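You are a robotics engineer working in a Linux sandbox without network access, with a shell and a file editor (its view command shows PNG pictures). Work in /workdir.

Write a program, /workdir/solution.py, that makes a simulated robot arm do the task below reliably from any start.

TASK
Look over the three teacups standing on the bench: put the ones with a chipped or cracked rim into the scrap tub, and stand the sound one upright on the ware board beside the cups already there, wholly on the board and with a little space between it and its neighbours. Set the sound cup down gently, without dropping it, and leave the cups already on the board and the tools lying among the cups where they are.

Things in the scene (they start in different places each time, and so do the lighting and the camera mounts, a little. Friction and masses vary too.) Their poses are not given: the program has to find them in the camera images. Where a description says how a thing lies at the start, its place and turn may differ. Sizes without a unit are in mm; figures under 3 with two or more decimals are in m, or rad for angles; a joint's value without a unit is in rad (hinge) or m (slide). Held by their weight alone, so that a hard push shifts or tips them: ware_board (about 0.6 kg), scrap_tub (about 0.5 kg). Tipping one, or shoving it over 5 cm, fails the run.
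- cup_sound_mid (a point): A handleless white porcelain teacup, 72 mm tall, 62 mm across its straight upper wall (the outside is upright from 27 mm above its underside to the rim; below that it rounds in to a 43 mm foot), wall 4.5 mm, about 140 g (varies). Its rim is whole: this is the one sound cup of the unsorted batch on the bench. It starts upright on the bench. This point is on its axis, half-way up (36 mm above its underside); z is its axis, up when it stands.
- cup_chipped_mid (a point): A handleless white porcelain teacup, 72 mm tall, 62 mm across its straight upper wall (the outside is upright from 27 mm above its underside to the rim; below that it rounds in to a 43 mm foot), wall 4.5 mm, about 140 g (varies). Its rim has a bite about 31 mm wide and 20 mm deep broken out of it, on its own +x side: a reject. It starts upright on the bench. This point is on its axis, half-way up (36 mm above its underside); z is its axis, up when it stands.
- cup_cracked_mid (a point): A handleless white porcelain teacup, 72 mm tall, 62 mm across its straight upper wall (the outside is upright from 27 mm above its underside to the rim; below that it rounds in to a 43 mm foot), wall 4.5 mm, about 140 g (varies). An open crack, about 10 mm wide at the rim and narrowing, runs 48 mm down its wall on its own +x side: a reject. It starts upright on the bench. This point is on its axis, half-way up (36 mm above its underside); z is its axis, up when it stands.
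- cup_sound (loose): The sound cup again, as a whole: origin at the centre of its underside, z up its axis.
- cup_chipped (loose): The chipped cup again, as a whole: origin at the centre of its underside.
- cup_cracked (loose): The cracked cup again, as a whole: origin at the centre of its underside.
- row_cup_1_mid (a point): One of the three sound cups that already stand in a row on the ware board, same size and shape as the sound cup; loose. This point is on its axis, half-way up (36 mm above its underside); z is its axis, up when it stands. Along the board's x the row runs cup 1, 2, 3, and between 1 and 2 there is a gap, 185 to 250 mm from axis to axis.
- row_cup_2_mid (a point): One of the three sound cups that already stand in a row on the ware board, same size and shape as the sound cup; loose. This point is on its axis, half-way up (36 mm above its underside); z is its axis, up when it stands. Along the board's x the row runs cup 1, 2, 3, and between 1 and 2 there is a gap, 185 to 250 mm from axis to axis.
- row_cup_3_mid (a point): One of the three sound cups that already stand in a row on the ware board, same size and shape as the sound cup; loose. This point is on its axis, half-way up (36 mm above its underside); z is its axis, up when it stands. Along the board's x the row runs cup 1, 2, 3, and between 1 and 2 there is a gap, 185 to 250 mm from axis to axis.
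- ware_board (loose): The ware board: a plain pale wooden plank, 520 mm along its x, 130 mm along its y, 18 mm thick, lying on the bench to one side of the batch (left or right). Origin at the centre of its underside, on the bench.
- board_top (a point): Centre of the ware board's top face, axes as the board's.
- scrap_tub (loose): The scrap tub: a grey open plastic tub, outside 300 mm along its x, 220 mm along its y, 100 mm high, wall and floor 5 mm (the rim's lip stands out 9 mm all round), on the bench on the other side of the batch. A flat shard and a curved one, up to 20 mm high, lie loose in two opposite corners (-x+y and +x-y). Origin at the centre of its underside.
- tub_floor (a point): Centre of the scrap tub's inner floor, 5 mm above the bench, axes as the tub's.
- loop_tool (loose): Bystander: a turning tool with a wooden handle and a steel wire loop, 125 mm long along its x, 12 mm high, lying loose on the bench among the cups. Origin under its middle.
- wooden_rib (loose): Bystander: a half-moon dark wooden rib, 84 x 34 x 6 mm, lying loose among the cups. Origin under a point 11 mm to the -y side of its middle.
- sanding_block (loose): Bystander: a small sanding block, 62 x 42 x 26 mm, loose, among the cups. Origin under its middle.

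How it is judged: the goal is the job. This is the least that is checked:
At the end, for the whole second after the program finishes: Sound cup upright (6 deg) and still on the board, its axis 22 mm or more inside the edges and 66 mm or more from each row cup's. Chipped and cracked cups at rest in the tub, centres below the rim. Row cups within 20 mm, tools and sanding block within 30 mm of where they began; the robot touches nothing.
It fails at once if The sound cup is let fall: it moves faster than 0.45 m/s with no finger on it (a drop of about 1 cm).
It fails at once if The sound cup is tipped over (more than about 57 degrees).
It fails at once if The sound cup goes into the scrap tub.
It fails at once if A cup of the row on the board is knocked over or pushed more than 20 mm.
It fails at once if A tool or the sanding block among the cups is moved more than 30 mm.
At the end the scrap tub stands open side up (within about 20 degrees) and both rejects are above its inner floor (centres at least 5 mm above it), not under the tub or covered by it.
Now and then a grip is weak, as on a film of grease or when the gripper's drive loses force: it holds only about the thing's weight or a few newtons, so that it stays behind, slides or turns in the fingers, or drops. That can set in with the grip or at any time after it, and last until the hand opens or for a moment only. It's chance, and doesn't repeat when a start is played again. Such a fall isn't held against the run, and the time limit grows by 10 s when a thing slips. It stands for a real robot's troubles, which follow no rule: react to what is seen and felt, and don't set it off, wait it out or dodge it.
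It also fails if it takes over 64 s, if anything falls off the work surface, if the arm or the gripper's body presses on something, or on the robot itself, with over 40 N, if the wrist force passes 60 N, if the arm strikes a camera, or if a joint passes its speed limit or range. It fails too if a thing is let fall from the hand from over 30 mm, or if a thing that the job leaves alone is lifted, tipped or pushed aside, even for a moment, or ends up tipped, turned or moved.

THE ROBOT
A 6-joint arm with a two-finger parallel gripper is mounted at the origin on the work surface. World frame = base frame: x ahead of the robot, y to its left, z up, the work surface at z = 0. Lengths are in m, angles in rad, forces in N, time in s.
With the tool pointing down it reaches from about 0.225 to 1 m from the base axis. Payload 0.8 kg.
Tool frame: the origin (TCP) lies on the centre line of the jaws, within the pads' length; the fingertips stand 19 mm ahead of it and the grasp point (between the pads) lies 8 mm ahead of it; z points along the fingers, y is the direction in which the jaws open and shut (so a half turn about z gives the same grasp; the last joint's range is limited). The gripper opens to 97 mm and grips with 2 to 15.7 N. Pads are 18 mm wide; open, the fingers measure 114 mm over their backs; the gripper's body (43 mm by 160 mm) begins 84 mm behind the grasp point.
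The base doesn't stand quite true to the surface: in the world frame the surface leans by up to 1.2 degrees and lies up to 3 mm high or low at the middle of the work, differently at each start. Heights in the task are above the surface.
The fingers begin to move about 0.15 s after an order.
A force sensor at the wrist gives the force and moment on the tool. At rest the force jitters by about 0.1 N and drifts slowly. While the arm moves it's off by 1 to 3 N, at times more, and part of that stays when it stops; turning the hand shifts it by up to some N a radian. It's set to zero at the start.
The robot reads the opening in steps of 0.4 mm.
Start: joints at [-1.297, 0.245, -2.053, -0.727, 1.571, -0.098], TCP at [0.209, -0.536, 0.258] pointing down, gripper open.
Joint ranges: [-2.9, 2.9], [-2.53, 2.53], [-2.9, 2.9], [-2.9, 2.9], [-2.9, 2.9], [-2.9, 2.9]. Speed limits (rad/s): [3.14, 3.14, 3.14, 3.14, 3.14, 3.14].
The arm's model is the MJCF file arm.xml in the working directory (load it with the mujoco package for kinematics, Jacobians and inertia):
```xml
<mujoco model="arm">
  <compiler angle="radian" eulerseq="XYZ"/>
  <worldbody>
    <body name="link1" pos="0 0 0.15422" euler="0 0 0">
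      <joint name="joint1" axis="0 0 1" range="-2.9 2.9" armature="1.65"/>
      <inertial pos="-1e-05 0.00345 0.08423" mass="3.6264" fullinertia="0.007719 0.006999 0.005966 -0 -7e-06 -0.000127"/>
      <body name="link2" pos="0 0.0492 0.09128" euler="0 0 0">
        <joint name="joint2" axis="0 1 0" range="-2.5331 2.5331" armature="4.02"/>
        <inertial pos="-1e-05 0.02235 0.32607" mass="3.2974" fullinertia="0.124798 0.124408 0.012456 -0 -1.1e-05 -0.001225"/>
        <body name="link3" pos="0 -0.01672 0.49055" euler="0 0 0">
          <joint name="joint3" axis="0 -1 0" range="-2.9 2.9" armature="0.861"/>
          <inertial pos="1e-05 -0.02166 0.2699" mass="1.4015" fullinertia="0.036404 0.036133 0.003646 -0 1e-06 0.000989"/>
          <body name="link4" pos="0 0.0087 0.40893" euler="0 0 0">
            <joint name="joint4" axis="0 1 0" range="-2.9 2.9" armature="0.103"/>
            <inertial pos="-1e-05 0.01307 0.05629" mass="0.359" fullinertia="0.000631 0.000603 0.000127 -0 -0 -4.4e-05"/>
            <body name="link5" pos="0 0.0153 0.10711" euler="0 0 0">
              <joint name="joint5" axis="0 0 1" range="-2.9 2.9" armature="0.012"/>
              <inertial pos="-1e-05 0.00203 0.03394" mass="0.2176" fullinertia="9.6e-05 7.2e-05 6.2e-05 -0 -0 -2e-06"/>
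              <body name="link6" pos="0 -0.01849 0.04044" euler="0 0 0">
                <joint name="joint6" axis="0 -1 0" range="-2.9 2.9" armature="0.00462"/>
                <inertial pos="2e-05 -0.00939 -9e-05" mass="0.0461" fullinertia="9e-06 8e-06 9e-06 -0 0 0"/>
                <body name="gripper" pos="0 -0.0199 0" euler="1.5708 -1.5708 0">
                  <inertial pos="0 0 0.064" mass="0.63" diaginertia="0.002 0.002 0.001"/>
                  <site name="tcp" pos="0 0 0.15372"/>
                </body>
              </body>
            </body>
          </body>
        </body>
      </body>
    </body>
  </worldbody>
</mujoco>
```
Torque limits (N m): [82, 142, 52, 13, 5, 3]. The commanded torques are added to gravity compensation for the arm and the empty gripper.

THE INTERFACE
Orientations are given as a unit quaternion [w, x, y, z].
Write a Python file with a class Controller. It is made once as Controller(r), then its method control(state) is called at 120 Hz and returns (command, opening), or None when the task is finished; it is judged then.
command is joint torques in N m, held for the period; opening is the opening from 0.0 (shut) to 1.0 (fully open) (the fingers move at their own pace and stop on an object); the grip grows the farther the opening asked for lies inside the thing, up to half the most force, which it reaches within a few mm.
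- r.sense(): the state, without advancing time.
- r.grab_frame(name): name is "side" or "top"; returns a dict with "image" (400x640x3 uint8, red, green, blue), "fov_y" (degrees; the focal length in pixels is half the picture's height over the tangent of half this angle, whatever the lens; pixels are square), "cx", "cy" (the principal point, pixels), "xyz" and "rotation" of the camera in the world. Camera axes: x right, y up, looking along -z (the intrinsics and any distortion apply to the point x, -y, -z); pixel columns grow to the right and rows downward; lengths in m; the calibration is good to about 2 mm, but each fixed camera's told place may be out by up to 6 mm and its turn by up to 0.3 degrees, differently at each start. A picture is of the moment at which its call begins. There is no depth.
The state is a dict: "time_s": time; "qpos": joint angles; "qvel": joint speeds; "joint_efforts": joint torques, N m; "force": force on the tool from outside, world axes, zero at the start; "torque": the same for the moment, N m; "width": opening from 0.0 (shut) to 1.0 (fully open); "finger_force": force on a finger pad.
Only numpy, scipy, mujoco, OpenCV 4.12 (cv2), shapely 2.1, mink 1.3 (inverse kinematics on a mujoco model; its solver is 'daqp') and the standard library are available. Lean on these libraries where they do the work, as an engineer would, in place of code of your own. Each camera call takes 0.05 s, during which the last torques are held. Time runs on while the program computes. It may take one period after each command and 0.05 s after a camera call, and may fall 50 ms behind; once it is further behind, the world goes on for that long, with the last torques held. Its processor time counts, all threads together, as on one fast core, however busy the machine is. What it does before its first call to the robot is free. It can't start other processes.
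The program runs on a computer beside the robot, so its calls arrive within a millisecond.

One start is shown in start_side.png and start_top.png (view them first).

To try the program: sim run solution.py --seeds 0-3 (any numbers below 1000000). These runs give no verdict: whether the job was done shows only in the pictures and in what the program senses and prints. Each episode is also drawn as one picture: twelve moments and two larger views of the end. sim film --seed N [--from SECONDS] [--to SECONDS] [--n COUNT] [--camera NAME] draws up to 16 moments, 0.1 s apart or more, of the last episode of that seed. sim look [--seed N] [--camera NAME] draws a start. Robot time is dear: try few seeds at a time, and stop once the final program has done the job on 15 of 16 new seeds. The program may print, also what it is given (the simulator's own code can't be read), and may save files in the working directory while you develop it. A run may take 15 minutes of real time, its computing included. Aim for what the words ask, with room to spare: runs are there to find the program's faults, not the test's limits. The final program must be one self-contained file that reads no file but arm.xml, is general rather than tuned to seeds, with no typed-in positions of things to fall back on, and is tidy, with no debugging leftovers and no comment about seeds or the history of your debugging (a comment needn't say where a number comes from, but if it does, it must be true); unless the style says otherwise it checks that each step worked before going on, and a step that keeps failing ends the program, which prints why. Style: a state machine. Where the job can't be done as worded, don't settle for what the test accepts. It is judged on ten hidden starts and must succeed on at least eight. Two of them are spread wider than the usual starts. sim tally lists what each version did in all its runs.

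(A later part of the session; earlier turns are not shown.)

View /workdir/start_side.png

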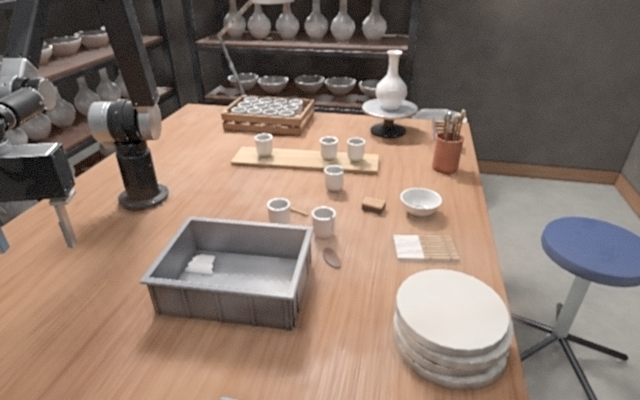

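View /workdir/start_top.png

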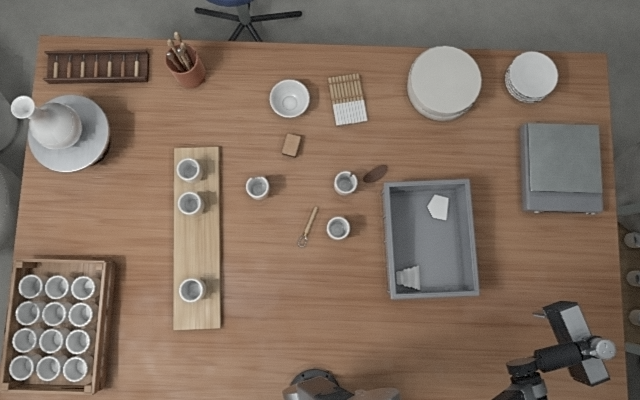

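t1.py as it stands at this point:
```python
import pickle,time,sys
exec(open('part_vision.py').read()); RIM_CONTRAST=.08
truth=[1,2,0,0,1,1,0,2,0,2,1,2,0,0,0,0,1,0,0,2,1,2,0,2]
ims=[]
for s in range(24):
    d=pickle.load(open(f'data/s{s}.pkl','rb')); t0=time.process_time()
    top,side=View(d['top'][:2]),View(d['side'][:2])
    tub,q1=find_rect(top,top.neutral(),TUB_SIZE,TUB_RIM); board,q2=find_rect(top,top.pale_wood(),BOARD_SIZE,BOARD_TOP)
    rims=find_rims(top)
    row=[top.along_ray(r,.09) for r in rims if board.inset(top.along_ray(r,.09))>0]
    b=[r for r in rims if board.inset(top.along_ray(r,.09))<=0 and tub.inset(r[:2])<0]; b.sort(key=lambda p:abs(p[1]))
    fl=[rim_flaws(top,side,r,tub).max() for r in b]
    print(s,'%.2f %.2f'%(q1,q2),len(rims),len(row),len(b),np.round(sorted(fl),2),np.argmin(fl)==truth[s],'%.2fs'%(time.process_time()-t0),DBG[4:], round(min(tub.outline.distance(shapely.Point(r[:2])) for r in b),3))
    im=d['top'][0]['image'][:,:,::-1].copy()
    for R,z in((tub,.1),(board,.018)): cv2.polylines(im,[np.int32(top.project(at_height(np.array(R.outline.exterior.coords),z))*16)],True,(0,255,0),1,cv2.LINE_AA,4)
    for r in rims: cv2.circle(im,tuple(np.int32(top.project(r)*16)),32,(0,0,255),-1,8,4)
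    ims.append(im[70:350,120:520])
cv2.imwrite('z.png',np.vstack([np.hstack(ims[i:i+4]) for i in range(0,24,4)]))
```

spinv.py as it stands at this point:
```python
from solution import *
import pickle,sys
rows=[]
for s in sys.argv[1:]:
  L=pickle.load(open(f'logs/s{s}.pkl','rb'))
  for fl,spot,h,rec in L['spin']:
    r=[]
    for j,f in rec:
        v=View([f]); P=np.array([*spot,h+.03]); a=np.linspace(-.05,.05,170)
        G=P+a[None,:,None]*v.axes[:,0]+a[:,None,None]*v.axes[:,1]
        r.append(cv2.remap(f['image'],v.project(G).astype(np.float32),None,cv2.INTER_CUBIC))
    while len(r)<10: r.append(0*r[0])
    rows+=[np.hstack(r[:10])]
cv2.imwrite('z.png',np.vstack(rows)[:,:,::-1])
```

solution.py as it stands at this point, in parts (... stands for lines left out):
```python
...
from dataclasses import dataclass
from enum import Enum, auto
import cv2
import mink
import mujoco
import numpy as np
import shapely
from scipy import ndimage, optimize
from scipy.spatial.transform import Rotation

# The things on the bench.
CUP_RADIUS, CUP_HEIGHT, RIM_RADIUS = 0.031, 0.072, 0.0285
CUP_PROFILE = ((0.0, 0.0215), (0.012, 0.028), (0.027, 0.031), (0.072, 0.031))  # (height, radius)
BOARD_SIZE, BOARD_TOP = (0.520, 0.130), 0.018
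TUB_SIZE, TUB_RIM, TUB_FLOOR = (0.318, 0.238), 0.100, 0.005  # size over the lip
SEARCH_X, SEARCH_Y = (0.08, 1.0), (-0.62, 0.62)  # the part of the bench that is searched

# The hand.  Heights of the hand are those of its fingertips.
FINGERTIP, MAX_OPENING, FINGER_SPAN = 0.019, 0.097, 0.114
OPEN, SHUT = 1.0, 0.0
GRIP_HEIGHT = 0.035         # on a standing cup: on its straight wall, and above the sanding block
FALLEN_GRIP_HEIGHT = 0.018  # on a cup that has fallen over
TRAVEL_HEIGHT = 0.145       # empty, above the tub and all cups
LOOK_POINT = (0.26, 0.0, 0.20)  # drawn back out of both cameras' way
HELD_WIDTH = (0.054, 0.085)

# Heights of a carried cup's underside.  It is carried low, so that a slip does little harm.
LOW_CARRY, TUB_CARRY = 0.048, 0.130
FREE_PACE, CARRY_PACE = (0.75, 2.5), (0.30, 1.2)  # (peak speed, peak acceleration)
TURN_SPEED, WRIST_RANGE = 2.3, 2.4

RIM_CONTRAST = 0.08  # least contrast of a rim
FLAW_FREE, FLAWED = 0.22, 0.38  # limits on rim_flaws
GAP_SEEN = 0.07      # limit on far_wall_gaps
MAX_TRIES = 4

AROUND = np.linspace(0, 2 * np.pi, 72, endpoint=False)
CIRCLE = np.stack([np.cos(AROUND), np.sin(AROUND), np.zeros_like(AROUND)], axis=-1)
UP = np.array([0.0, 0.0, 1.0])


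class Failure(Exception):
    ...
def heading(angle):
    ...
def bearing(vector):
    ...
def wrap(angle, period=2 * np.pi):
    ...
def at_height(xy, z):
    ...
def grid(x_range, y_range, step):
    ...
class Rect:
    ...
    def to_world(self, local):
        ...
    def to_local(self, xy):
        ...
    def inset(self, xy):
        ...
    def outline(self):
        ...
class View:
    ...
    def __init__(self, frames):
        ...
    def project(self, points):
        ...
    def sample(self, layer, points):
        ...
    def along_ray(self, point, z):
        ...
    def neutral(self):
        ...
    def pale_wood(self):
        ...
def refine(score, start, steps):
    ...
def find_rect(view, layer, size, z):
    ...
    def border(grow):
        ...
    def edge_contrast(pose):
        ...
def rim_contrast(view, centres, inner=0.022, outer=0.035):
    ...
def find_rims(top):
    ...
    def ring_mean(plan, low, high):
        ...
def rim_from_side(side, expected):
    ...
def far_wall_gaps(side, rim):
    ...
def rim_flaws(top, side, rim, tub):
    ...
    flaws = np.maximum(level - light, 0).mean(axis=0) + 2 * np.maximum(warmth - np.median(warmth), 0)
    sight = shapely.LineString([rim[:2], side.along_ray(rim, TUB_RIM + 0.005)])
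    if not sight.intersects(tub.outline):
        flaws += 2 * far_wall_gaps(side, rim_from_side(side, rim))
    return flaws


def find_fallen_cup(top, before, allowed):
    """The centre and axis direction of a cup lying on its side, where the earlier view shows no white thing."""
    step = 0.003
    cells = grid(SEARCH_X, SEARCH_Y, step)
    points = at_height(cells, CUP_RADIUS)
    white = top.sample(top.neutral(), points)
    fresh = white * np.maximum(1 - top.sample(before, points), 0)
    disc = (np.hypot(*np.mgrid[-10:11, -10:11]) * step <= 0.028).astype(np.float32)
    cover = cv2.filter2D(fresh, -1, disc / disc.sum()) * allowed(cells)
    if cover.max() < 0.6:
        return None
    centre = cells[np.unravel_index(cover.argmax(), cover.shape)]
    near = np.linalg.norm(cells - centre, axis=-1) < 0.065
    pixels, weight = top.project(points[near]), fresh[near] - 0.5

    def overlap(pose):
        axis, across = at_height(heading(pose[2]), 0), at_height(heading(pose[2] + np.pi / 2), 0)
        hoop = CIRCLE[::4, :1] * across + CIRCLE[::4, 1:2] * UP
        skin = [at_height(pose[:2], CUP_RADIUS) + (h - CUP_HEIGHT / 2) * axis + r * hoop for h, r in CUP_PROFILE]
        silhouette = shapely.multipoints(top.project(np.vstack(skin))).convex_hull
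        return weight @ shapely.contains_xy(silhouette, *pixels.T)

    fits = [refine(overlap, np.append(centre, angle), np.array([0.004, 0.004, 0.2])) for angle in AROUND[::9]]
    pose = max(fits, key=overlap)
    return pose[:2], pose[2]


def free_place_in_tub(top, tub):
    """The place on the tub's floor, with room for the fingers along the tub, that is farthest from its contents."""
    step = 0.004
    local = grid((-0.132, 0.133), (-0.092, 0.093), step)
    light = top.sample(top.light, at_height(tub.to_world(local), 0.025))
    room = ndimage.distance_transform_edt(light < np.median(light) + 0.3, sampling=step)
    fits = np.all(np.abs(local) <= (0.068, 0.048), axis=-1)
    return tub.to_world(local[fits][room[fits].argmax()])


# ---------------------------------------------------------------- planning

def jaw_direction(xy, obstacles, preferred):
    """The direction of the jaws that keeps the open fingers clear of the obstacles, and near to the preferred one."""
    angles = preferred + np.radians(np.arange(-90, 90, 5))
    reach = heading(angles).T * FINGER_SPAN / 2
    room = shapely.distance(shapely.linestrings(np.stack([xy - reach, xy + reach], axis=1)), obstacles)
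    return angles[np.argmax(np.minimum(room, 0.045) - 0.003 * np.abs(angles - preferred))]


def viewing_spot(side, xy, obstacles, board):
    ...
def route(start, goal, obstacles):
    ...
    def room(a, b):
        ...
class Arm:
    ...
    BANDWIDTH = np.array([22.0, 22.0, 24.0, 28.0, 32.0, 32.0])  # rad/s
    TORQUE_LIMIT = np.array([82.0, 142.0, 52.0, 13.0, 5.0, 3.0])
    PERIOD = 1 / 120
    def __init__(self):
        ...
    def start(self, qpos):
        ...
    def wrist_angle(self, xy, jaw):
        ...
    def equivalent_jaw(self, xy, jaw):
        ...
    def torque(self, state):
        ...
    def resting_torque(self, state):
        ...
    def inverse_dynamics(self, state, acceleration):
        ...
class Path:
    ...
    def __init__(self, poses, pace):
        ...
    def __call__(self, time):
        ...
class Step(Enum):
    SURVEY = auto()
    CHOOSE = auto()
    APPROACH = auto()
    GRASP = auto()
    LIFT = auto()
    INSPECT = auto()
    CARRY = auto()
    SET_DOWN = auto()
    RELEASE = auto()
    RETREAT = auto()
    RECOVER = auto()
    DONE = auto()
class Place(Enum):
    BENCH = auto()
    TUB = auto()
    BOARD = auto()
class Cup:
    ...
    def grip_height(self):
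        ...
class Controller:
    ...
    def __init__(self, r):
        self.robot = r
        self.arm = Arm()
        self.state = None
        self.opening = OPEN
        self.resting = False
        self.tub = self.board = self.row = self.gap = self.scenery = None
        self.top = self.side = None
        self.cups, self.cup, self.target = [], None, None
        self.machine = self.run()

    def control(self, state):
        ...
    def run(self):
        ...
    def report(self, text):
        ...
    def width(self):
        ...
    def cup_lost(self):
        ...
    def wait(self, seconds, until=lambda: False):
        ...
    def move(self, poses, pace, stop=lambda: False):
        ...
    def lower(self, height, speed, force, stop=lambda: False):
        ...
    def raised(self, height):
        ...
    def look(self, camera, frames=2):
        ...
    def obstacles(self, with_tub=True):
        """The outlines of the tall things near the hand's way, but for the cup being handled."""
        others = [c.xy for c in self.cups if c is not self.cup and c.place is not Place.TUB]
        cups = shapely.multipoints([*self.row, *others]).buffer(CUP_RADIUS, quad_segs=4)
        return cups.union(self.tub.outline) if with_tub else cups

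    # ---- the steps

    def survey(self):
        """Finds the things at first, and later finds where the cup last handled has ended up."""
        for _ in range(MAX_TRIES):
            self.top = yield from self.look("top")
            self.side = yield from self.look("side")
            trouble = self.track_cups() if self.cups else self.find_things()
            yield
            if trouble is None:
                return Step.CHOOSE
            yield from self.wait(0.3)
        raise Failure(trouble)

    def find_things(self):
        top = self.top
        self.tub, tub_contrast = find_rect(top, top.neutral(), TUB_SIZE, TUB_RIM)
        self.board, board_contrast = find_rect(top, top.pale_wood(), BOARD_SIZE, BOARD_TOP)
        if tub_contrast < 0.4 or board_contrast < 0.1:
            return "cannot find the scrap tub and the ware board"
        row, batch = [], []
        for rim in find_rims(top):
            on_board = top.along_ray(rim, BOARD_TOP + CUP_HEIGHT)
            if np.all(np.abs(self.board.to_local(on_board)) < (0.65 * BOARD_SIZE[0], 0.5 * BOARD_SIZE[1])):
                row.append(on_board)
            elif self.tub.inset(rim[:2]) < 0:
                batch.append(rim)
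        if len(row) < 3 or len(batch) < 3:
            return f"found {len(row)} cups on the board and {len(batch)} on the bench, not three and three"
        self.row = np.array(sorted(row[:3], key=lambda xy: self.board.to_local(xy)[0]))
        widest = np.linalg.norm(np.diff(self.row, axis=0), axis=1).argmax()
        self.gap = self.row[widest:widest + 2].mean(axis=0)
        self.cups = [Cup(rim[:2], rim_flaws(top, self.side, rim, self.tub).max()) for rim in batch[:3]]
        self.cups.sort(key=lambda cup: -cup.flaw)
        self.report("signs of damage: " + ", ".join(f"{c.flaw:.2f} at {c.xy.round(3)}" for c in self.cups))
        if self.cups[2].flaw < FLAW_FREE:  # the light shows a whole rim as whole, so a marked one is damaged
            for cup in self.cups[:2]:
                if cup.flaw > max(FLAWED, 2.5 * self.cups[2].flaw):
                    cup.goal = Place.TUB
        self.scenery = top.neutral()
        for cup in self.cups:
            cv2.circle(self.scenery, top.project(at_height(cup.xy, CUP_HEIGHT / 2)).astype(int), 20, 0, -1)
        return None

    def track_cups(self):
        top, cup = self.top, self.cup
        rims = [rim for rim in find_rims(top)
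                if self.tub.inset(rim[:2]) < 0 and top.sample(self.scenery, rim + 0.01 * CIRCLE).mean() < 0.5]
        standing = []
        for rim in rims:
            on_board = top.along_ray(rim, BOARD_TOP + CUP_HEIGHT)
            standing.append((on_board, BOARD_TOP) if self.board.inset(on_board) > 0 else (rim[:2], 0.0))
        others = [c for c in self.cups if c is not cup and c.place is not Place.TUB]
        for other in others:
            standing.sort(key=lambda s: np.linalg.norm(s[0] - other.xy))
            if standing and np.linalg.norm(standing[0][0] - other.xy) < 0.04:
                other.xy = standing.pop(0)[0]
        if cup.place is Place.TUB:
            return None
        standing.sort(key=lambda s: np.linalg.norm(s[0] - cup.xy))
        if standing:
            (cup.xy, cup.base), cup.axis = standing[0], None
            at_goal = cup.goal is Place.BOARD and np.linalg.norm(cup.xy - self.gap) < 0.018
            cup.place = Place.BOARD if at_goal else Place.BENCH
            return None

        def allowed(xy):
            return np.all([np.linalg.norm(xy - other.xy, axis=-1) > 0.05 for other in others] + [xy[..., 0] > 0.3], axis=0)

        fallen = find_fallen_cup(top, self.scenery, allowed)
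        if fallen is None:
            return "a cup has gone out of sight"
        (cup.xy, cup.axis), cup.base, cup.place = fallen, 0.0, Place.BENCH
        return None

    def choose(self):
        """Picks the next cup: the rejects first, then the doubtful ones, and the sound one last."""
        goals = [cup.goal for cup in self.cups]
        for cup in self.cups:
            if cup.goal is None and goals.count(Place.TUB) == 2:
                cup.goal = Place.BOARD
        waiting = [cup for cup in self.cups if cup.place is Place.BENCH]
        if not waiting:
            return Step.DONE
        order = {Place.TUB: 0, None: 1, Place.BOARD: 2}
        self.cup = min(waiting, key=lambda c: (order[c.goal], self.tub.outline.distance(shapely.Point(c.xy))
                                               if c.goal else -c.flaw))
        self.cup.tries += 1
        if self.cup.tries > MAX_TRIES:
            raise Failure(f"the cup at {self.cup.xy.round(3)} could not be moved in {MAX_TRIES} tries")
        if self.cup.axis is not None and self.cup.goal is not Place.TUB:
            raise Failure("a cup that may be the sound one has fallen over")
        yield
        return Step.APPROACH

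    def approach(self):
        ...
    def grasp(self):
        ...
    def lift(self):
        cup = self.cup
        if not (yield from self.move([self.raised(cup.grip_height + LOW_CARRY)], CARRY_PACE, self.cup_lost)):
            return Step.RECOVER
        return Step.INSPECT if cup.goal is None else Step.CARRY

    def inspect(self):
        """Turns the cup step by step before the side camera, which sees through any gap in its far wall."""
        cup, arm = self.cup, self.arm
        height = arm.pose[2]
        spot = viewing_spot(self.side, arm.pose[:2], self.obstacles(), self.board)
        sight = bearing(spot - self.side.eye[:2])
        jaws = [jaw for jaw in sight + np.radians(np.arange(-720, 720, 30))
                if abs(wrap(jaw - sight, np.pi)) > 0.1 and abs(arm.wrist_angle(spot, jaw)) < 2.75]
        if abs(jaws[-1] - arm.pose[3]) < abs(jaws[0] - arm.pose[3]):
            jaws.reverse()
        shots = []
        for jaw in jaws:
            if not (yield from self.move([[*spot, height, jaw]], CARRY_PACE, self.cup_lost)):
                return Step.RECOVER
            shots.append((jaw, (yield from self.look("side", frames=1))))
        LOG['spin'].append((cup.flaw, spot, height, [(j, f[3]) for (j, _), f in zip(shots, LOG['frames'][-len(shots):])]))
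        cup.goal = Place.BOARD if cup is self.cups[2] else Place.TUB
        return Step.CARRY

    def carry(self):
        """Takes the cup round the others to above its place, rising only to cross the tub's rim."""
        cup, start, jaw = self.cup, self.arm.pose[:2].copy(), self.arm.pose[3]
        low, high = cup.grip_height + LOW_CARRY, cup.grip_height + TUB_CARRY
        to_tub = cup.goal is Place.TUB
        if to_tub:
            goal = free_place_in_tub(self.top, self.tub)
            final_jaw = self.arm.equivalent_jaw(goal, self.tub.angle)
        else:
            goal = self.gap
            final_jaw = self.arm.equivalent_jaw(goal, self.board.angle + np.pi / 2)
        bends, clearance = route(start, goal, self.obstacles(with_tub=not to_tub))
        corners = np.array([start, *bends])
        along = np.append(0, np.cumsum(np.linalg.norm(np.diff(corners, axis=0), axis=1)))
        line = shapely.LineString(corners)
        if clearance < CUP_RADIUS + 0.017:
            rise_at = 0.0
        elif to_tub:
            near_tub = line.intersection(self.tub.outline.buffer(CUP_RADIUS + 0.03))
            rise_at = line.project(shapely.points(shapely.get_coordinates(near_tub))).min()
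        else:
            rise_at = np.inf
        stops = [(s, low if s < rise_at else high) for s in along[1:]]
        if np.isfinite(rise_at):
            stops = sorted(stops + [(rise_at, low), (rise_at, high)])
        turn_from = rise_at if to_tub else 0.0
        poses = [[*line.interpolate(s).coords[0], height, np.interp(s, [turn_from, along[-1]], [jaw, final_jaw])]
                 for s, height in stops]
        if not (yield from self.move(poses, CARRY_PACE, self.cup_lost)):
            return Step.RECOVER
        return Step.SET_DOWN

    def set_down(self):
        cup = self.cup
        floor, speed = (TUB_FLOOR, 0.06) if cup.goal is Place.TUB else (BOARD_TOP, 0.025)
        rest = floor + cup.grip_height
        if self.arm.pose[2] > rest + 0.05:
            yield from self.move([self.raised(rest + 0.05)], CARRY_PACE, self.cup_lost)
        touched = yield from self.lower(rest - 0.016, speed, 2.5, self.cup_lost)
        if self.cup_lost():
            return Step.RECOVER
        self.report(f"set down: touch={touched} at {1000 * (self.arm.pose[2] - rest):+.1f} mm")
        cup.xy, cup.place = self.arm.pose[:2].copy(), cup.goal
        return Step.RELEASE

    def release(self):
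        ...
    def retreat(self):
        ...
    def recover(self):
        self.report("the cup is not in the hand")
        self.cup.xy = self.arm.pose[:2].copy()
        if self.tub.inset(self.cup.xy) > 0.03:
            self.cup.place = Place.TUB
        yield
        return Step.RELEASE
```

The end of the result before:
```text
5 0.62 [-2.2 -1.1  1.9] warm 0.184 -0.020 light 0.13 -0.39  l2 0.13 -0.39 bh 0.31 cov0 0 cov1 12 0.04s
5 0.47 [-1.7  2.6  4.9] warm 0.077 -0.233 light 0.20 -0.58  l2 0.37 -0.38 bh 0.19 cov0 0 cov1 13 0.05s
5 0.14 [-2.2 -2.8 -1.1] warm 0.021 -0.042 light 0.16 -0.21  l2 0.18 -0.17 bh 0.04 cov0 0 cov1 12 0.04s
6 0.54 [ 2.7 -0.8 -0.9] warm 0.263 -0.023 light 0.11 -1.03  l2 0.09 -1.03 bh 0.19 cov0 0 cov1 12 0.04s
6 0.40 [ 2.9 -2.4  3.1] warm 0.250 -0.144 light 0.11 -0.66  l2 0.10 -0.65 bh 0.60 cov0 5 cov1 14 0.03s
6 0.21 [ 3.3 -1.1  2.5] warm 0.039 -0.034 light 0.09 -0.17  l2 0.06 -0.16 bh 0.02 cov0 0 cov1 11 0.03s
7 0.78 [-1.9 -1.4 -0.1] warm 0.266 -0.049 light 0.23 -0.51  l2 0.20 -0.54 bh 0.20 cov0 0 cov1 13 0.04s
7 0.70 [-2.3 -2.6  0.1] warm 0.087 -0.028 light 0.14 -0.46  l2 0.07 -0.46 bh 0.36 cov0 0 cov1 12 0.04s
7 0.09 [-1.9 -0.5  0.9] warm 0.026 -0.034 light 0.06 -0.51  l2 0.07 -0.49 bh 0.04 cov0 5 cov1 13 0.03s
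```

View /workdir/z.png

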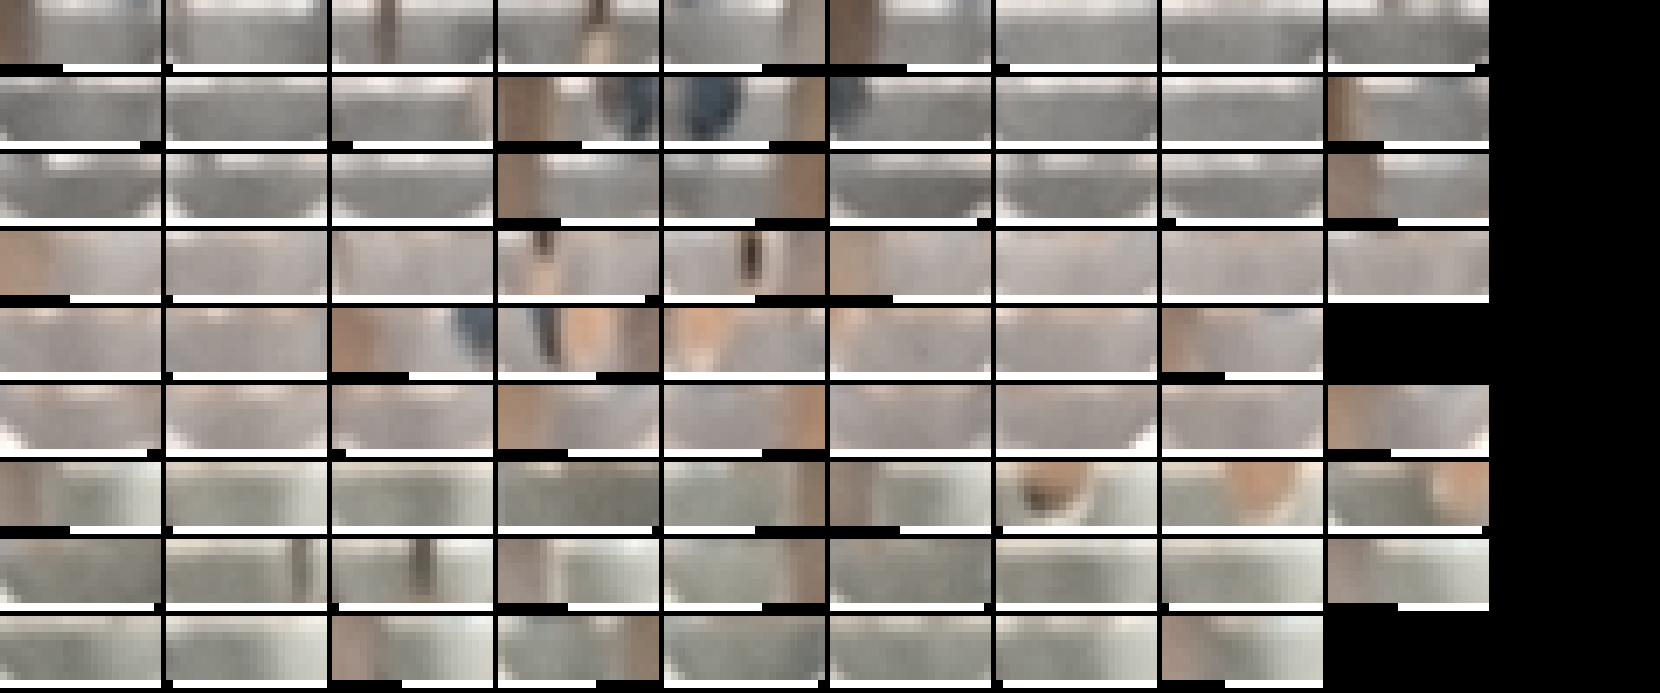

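```bash
cd /workdir; python - <<'E'
v=open('part_vision.py').read()
v=v.replace("FALLEN_GRIP_HEIGHT = 0.018","FALLEN_GRIP_HEIGHT = 0.021").replace("0.048, 0.130","0.052, 0.142")
v=v.replace("""RIM_CONTRAST = 0.08  # least contrast of a rim
FLAW_FREE, FLAWED = 0.22, 0.38  # limits on rim_flaws
GAP_SEEN = 0.07      # limit on far_wall_gaps
MAX_TRIES = 4
""","""# Limits on what is seen, as differences of log brightness.
RIM_CONTRAST = 0.08             # least contrast of a cup's rim
FLAW_FREE, FLAWED = 0.18, 0.38  # rim_flaws of a clearly whole and of a clearly broken rim
GAP_SEEN = 0.22                 # wall_gap of a broken wall

MAX_TRIES = 4
""")
v=v.replace("TURN_SPEED, WRIST_RANGE = 2.3, 2.4","TURN_SPEED = 2.3\nWRIST_RANGE, INSPECTION_RANGE = 2.4, 2.75  # of the last joint")
v=v.replace("LOOK_POINT = (0.26, 0.0, 0.20)  # drawn back out of both cameras' way","LOOK_POINT = (0.26, 0.0, 0.20)  # drawn back out of both cameras' way\nCLEAR_OF_ARM = 0.31         # beyond this x the drawn-back arm hides nothing")
v+='''

def hidden_by_hand(side, points, fingertips, jaw):
    """Whether a finger or the gripper's body, with a margin, lies between each point and the camera."""
    rays = side.eye - points
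    rays /= np.linalg.norm(rays, axis=-1, keepdims=True)
    steps = (points - fingertips)[:, None] + np.arange(0.012, 0.16, 0.003)[:, None] * rays[:, None]
    along, across = np.abs(steps[..., :2] @ heading(jaw)), np.abs(steps[..., :2] @ heading(jaw + np.pi / 2))
    finger = (along > CUP_RADIUS) & (along < 0.047) & (across < 0.014)
    body = (along < 0.085) & (across < 0.027) & (steps[..., 2] > 0.090)
    return np.any(finger | body, axis=1)


def wall_gap(shots, fingertips):
    """The strongest sign of a gap in the far wall of a held cup, from (jaw direction, side view) pairs of its turn.

    A whole cup looks the same however it is turned.  A gap shows as a patch of another colour or as a dark line.
    """
    first = shots[0][1]
    nominal = fingertips + (CUP_HEIGHT - GRIP_HEIGHT) * UP

    def rim(fit, jaw):
        """A fit is a shift across the picture, and how far off centre the cup sits in the hand."""
        return nominal + fit[..., :2] @ first.axes[:, :2].T + fit[..., 2:] * at_height(heading(jaw + np.pi / 2), 0)

    def contrast(fit):
        return sum(rim_contrast(view, rim(fit, jaw), 0.019, 0.038) for jaw, view in shots)

    shifts = at_height(grid((-0.021, 0.022), (-0.021, 0.046), 0.003).reshape(-1, 2), 0)
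    fit = refine(contrast, shifts[contrast(shifts).argmax()], np.full(3, 0.002))
    far = at_height(heading(bearing(nominal - first.eye) + np.radians(np.arange(-50, 51, 5))).T, 0)
    warmth, lines, hidden = [], [], []
    for jaw, view in shots:
        wall = rim(fit, jaw) + 0.027 * far - np.array([0.005, 0.008, 0.011])[:, None, None] * UP
        hidden.append(hidden_by_hand(view, wall[0], fingertips + fit[0] * first.axes[:, 0], jaw))
        light = np.where(hidden[-1], 0, view.sample(view.light, wall).mean(axis=0))
        lines.append(ndimage.grey_closing(light, 5, mode="constant") - light)
        warmth.append(view.sample(view.warmth, wall).mean(axis=0))
    warmth = np.ma.array(warmth, mask=hidden)
    return (2 * np.abs(warmth - np.ma.median(warmth, axis=0)) + lines).max()


def find_clutter(top, scenery, known):
    """The outlines of white or grey things on the bench outside the known ones, such as a bowl."""
    cells = grid((CLEAR_OF_ARM, SEARCH_X[1]), SEARCH_Y, 0.005)
    white = (top.sample(scenery, at_height(cells, 0.04)) > 0.95) & ~shapely.contains_xy(known, *cells.T).T
    labels, count = ndimage.label(ndimage.binary_opening(white, np.ones((5, 5))))
    return shapely.union_all([shapely.multipoints(cells[labels == n + 1]).convex_hull for n in range(count)])
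'''
open('part_vision.py','w').write(v)

s=open('part_rest.py').read()
a=s.index("def free_place_in_tub"); b=s.index("# ------",a)
s=s[:a]+'''def tub_contents(top, tub):
    """A grid over the inside of the tub, in its axes, and where on it something white lies."""
    local = grid((-0.136, 0.137), (-0.096, 0.097), TUB_CELL)
    light = top.sample(top.light, at_height(tub.to_world(local), 0.03))
    return local, light > np.median(light) + 0.3


def tub_has_gained(top, earlier, tub):
    """Whether a cup's worth of white has appeared in the tub."""
    fresh = tub_contents(top, tub)[1] & ~ndimage.binary_dilation(tub_contents(earlier, tub)[1])
    return fresh.sum() * TUB_CELL ** 2 > 4e-4


'''+s[b:]
s=s.replace('''def jaw_direction(''','''def free_place_in_tub(top, tub):
    """The place on the tub's floor, with room for the fingers along the tub, that is farthest from its contents."""
    local, white = tub_contents(top, tub)
    fits = np.all(np.abs(local) <= (0.069, 0.049), axis=-1)
    return tub.to_world(local[fits][ndimage.distance_transform_edt(~white)[fits].argmax()])


def jaw_direction(''',1)
a=s.index("    def survey(self):"); b=s.index("    def find_things")
s=s[:a]+'''    def survey(self):
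        """Finds the things at first, and later finds where the cup last handled has ended up."""
        for _ in range(MAX_TRIES):
            top = yield from self.look("top")
            self.side = yield from self.look("side")
            trouble = self.track_cups(top) if self.cups else self.find_things(top)
            yield
            if trouble is None:
                self.top = top
                return Step.CHOOSE
            yield from self.wait(0.3)
        raise Failure(trouble)

'''+s[b:]
s=s.replace('''    def find_things(self):
        top = self.top
''','''    def find_things(self, top):
        """Finds the tub, the board and the cups, and judges the rims that are plain to see.  Returns any trouble."""
''')
s=s.replace('''20, 0, -1)
        return None
''','''20, 0, -1)
        self.clutter = find_clutter(top, self.scenery, self.tub.outline.union(self.board.outline).buffer(0.03))
        return None
''')
a=s.index("    def track_cups(self):"); b=s.index("    def choose")
s=s[:a]+'''    def track_cups(self, top):
        """Updates the places of the batch's cups.  Returns any trouble."""
        cup, standing = self.cup, []
        for rim in find_rims(top):
            if rim[0] > CLEAR_OF_ARM and top.sample(self.scenery, rim + 0.015 * CIRCLE).mean() < 0.6:
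                on_board = top.along_ray(rim, BOARD_TOP + CUP_HEIGHT)
                standing.append((on_board, BOARD_TOP) if self.board.inset(on_board) > 0 else (rim[:2], 0.0))
        others = [other for other in self.cups if other is not cup and other.place is not Place.TUB]
        for other in others:
            standing.sort(key=lambda found: np.linalg.norm(found[0] - other.xy))
            if standing and np.linalg.norm(standing[0][0] - other.xy) < 0.04:
                other.xy = standing.pop(0)[0]

        if standing:
            cup.xy, cup.base = min(standing, key=lambda found: np.linalg.norm(found[0] - cup.xy))
            in_gap = cup.goal is Place.BOARD and np.linalg.norm(cup.xy - self.gap) < 0.018
            cup.axis, cup.place = None, Place.BOARD if in_gap else Place.BENCH
        elif self.tub.inset(cup.xy) > -0.08 and tub_has_gained(top, self.top, self.tub):
            cup.place = Place.TUB
            if cup.goal is not Place.TUB:
                return "a cup that may be the sound one has fallen into the tub"
        elif fallen := find_fallen_cup(top, self.scenery, [other.xy for other in others]):
            cup.xy, cup.axis = fallen
            cup.base, cup.place = BOARD_TOP if self.board.inset(cup.xy) > 0 else 0.0, Place.BENCH
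        else:
            return "the cup last handled is nowhere to be seen"
        return None

'''+s[b:]
s=s.replace('''def find_fallen_cup(top, before, allowed):
    """The centre and axis direction of a cup lying on its side, where the earlier view shows no white thing."""
    step = 0.003
    cells = grid(SEARCH_X, SEARCH_Y, step)
    points = at_height(cells, CUP_RADIUS)
    white = top.sample(top.neutral(), points)
    fresh = white * np.maximum(1 - top.sample(before, points), 0)
''','''def find_fallen_cup(top, scenery, others):
    """The centre and axis direction of a white thing that is neither scenery nor one of the other cups, or None."""
    step = 0.003
    cells = grid((CLEAR_OF_ARM, SEARCH_X[1]), SEARCH_Y, step)
    points = at_height(cells, CUP_RADIUS)
    fresh = top.sample(top.neutral(), points) * np.maximum(1 - top.sample(scenery, points), 0)
    for xy in others:
        fresh[np.linalg.norm(cells - xy, axis=-1) < CUP_RADIUS + 0.008] = 0
''').replace("disc / disc.sum()) * allowed(cells)","disc / disc.sum())")
s=s.replace("self.gap = self.scenery = None","self.gap = self.scenery = self.clutter = None").replace("self.cups, self.cup, self.target = [], None, None","self.cups, self.cup = [], None")
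s=s.replace('''        cups = shapely.multipoints([*self.row, *others]).buffer(CUP_RADIUS, quad_segs=4)
        return cups.union(self.tub.outline) if with_tub else cups''','''        things = shapely.multipoints([*self.row, *others]).buffer(CUP_RADIUS, quad_segs=4).union(self.clutter)
        return things.union(self.tub.outline) if with_tub else things''')
a=s.index("        jaws = [jaw for jaw in sight"); b=s.index("    def carry(self):")
s=s[:a]+'''        middle = arm.pose[3] + arm.wrist_angle(spot, arm.pose[3])
        sweep = np.copysign(INSPECTION_RANGE, arm.pose[3] - middle)
        shots = []
        for jaw in middle + np.linspace(sweep, -sweep, 13):
            if abs(wrap(jaw - sight, np.pi)) < np.radians(18):  # the near finger hides the cup
                continue
            if not (yield from self.move([[*spot, height, jaw]], CARRY_PACE, self.cup_lost)):
                return Step.RECOVER
            shots.append((jaw, (yield from self.look("side", frames=1))))
        if self.cup_lost():
            return Step.RECOVER
        self.resting = True
        yield
        gap = wall_gap(shots, arm.pose[:3])
        yield
        self.resting = False
        cup.goal = Place.TUB if gap > GAP_SEEN else Place.BOARD
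        self.report(f"turned before the camera: gap {gap:.2f}, {'a reject' if cup.goal is Place.TUB else 'sound'}")
        return Step.CARRY

'''+s[b:]
s=s.replace('''            if cup.goal is None and goals.count(Place.TUB) == 2:
                cup.goal = Place.BOARD
''','''            if cup.goal is None and Place.BOARD in goals:
                cup.goal = Place.TUB
            elif cup.goal is None and goals.count(Place.TUB) == 2:
                cup.goal = Place.BOARD
''')
s=s.replace("self.raised(cup.grip_height + LOW_CARRY)","self.raised(cup.base + cup.grip_height + LOW_CARRY)")
s=s.replace("low, high = cup.grip_height + LOW_CARRY,","low, high = self.arm.pose[2],")
s=s.replace("        cup.xy, cup.place = self.arm.pose[:2].copy(), cup.goal\n","        cup.xy = self.arm.pose[:2].copy()\n")
s=s.replace('''        if self.tub.inset(self.cup.xy) > 0.03:
            self.cup.place = Place.TUB
''','')
open('part_rest.py','w').write(s)
v=open('part_vision.py').read()
v=v.replace("SEARCH_X, SEARCH_Y =","TUB_CELL = 0.004  # of the map of the tub's contents\nSEARCH_X, SEARCH_Y =")
open('part_vision.py','w').write(v)
E
cat part_vision.py part_rest.py > solution.py
cat > t2.py <<'E'
from solution import *
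import pickle,time
for s in (5,6,7):
  L=pickle.load(open(f'logs/s{s}.pkl','rb'))
  for fl,spot,h,rec in L['spin']:
    sh=[(j,View([f])) for j,f in rec];t0=time.time();print(s,round(fl,2),round(wall_gap(sh,np.r_[spot,h]),2),round(time.time()-t0,2))
  tops=[View([f[3]]) for f in L['frames'] if f[1]=='top'][::2]
  tub,_=find_rect(tops[0],tops[0].neutral(),TUB_SIZE,TUB_RIM)
  print([int((tub_contents(b, tub)[1] & ~ndimage.binary_dilation(tub_contents(a, tub)[1])).sum()*16) for a,b in zip(tops,tops[1:])])
# coverage of the turn
class V: pass
for el in (23,30,38):
  worst=0
  for off in range(0,180,6):
    v=V(); v.eye=np.array([0,-np.cos(np.radians(el)),np.sin(np.radians(el))]); rel=np.radians(np.arange(-45,46,5)); cov=np.zeros(72)
    for jaw in np.radians(off)+np.linspace(2.75,-2.75,13):
        if abs(wrap(jaw-np.pi/2,np.pi))<np.radians(18): continue
        h=hidden_by_hand(v,at_height(.027*heading(np.pi/2+rel).T,.032),np.zeros(3),jaw)
        cov[np.round((np.pi/2+rel-jaw)[~h]/np.radians(5)).astype(int)%72]+=1
    worst=max(worst,(cov==0).sum())
    if 60<off<120: print((cov==0).sum(),end=' ')
  print(el,worst)
ims=[]
for s in range(24):
    d=pickle.load(open(f'data/s{s}.pkl','rb')); c=Controller(None); c.state={'time_s':0}
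    top=View(d['top'][:2]); c.side=View(d['side'][:2]); print(s,c.find_things(top),[k.goal and k.goal.name for k in c.cups])
    im=d['top'][0]['image'][:,:,::-1].copy()
    for g in shapely.get_parts(c.clutter): cv2.polylines(im,[np.int32(top.project(at_height(shapely.get_coordinates(g),.04)))],True,(0,255,0))
    for p,z in [(c.gap,.018),(free_place_in_tub(top,c.tub),.03)]+[(k.xy,.07) for k in c.cups]: cv2.circle(im,np.int32(top.project(at_height(p,z))),3,(0,0,255),-1)
    for k in c.cups:
        c.cup=k; sp=viewing_spot(c.side,k.xy,c.obstacles(),c.board); cv2.circle(im,np.int32(top.project(at_height(sp,.07))),2,(255,0,0),-1)
        b,cl=route(k.xy,free_place_in_tub(top,c.tub),c.obstacles(False))
        cv2.polylines(im,[np.int32(top.project(at_height(np.array([k.xy,*b]),.07)))],False,(0,255,255) if cl>.048 else (0,0,255))
    ims.append(im[50:330,120:520])
cv2.imwrite('z.png',np.vstack([np.hstack(ims[i:i+4]) for i in range(0,24,4)]))
E
python t2.py
```

View /workdir/z.png

```text
5 0.62 0.53 0.04
5 0.47 0.55 0.05
5 0.14 0.06 0.04
[992, 976, 0]
6 0.54 0.53 0.04
6 0.4 0.73 0.04
6 0.21 0.07 0.04
[1056, 736, 0]
7 0.78 0.63 0.05
7 0.7 0.53 0.04
7 0.09 0.06 0.04
[944, 1312, 0]
0 0 0 0 0 0 0 0 0 23 1
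0 0 0 0 0 0 0 0 0 30 1
0 0 0 0 0 0 0 0 0 38 1
  0.0 s  signs of damage: 0.81 at [0.53  0.083], 0.47 at [ 0.579 -0.06 ], 0.09 at [0.681 0.072]
0 None ['TUB', 'TUB', None]
  0.0 s  signs of damage: 0.51 at [ 0.469 -0.028], 0.41 at [ 0.688 -0.165], 0.08 at [0.57 0.17]
1 None ['TUB', 'TUB', None]
  0.0 s  signs of damage: 0.45 at [0.542 0.095], 0.35 at [ 0.638 -0.15 ], 0.14 at [ 0.552 -0.014]
2 None ['TUB', None, None]
  0.0 s  signs of damage: 0.67 at [ 0.65  -0.152], 0.44 at [0.699 0.091], 0.08 at [ 0.539 -0.001]
3 None ['TUB', 'TUB', None]
  0.0 s  signs of damage: 0.54 at [ 0.675 -0.165], 0.53 at [ 0.47  -0.163], 0.47 at [0.471 0.088]
4 None [None, None, None]
  0.0 s  signs of damage: 0.60 at [ 0.634 -0.039], 0.46 at [ 0.589 -0.148], 0.13 at [0.541 0.068]
5 None ['TUB', 'TUB', None]
  0.0 s  signs of damage: 0.55 at [ 0.677 -0.121], 0.40 at [ 0.537 -0.164], 0.20 at [0.615 0.031]
6 None [None, None, None]
  0.0 s  signs of damage: 0.80 at [ 0.623 -0.108], 0.68 at [ 0.588 -0.02 ], 0.10 at [ 0.501 -0.111]
7 None ['TUB', 'TUB', None]
  0.0 s  signs of damage: 0.74 at [ 0.613 -0.128], 0.39 at [0.665 0.068], 0.11 at [ 0.483 -0.019]
8 None ['TUB', 'TUB', None]
  0.0 s  signs of damage: 0.62 at [ 0.633 -0.012], 0.31 at [0.464 0.008], 0.12 at [0.612 0.117]
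9 None ['TUB', None, None]
  0.0 s  signs of damage: 0.64 at [ 0.471 -0.119], 0.48 at [0.567 0.013], 0.09 at [ 0.604 -0.076]
10 None ['TUB', 'TUB', None]
  0.0 s  signs of damage: 0.82 at [0.664 0.088], 0.77 at [ 0.41  -0.122], 0.21 at [ 0.572 -0.137]
11 None [None, None, None]
  0.0 s  signs of damage: 0.61 at [ 0.542 -0.147], 0.60 at [ 0.643 -0.152], 0.07 at [ 0.661 -0.017]
12 None ['TUB', 'TUB', None]
  0.0 s  signs of damage: 0.49 at [ 0.675 -0.136], 0.48 at [0.652 0.145], 0.10 at [ 0.486 -0.089]
13 None ['TUB', 'TUB', None]
  0.0 s  signs of damage: 1.24 at [0.592 0.078], 0.85 at [ 0.716 -0.047], 0.08 at [ 0.481 -0.018]
14 None ['TUB', 'TUB', None]
  0.0 s  signs of damage: 0.55 at [ 0.584 -0.039], 0.34 at [ 0.463 -0.121], 0.10 at [0.48  0.023]
15 None ['TUB', None, None]
  0.0 s  signs of damage: 1.36 at [ 0.396 -0.187], 1.28 at [ 0.694 -0.005], 0.06 at [ 0.586 -0.129]
16 None ['TUB', 'TUB', None]
  0.0 s  signs of damage: 0.59 at [0.593 0.134], 0.41 at [ 0.457 -0.117], 0.10 at [0.674 0.   ]
17 None ['TUB', 'TUB', None]
  0.0 s  signs of damage: 0.93 at [ 0.712 -0.037], 0.48 at [ 0.423 -0.058], 0.44 at [ 0.5   -0.005]
18 None [None, None, None]
  0.0 s  signs of damage: 0.93 at [ 0.553 -0.122], 0.80 at [ 0.623 -0.011], 0.12 at [0.516 0.174]
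19 None ['TUB', 'TUB', None]
  0.0 s  signs of damage: 0.80 at [ 0.426 -0.01 ], 0.61 at [ 0.622 -0.044], 0.12 at [0.576 0.039]
20 None ['TUB', 'TUB', None]
  0.0 s  signs of damage: 0.87 at [0.531 0.007], 0.80 at [ 0.72  -0.057], 0.08 at [0.635 0.165]
21 None ['TUB', 'TUB', None]
  0.0 s  signs of damage: 0.72 at [ 0.508 -0.038], 0.60 at [0.64  0.156], 0.07 at [ 0.609 -0.032]
22 None ['TUB', 'TUB', None]
  0.0 s  signs of damage: 0.47 at [ 0.712 -0.056], 0.24 at [ 0.532 -0.04 ], 0.07 at [0.528 0.124]
23 None ['TUB', None, None]
```

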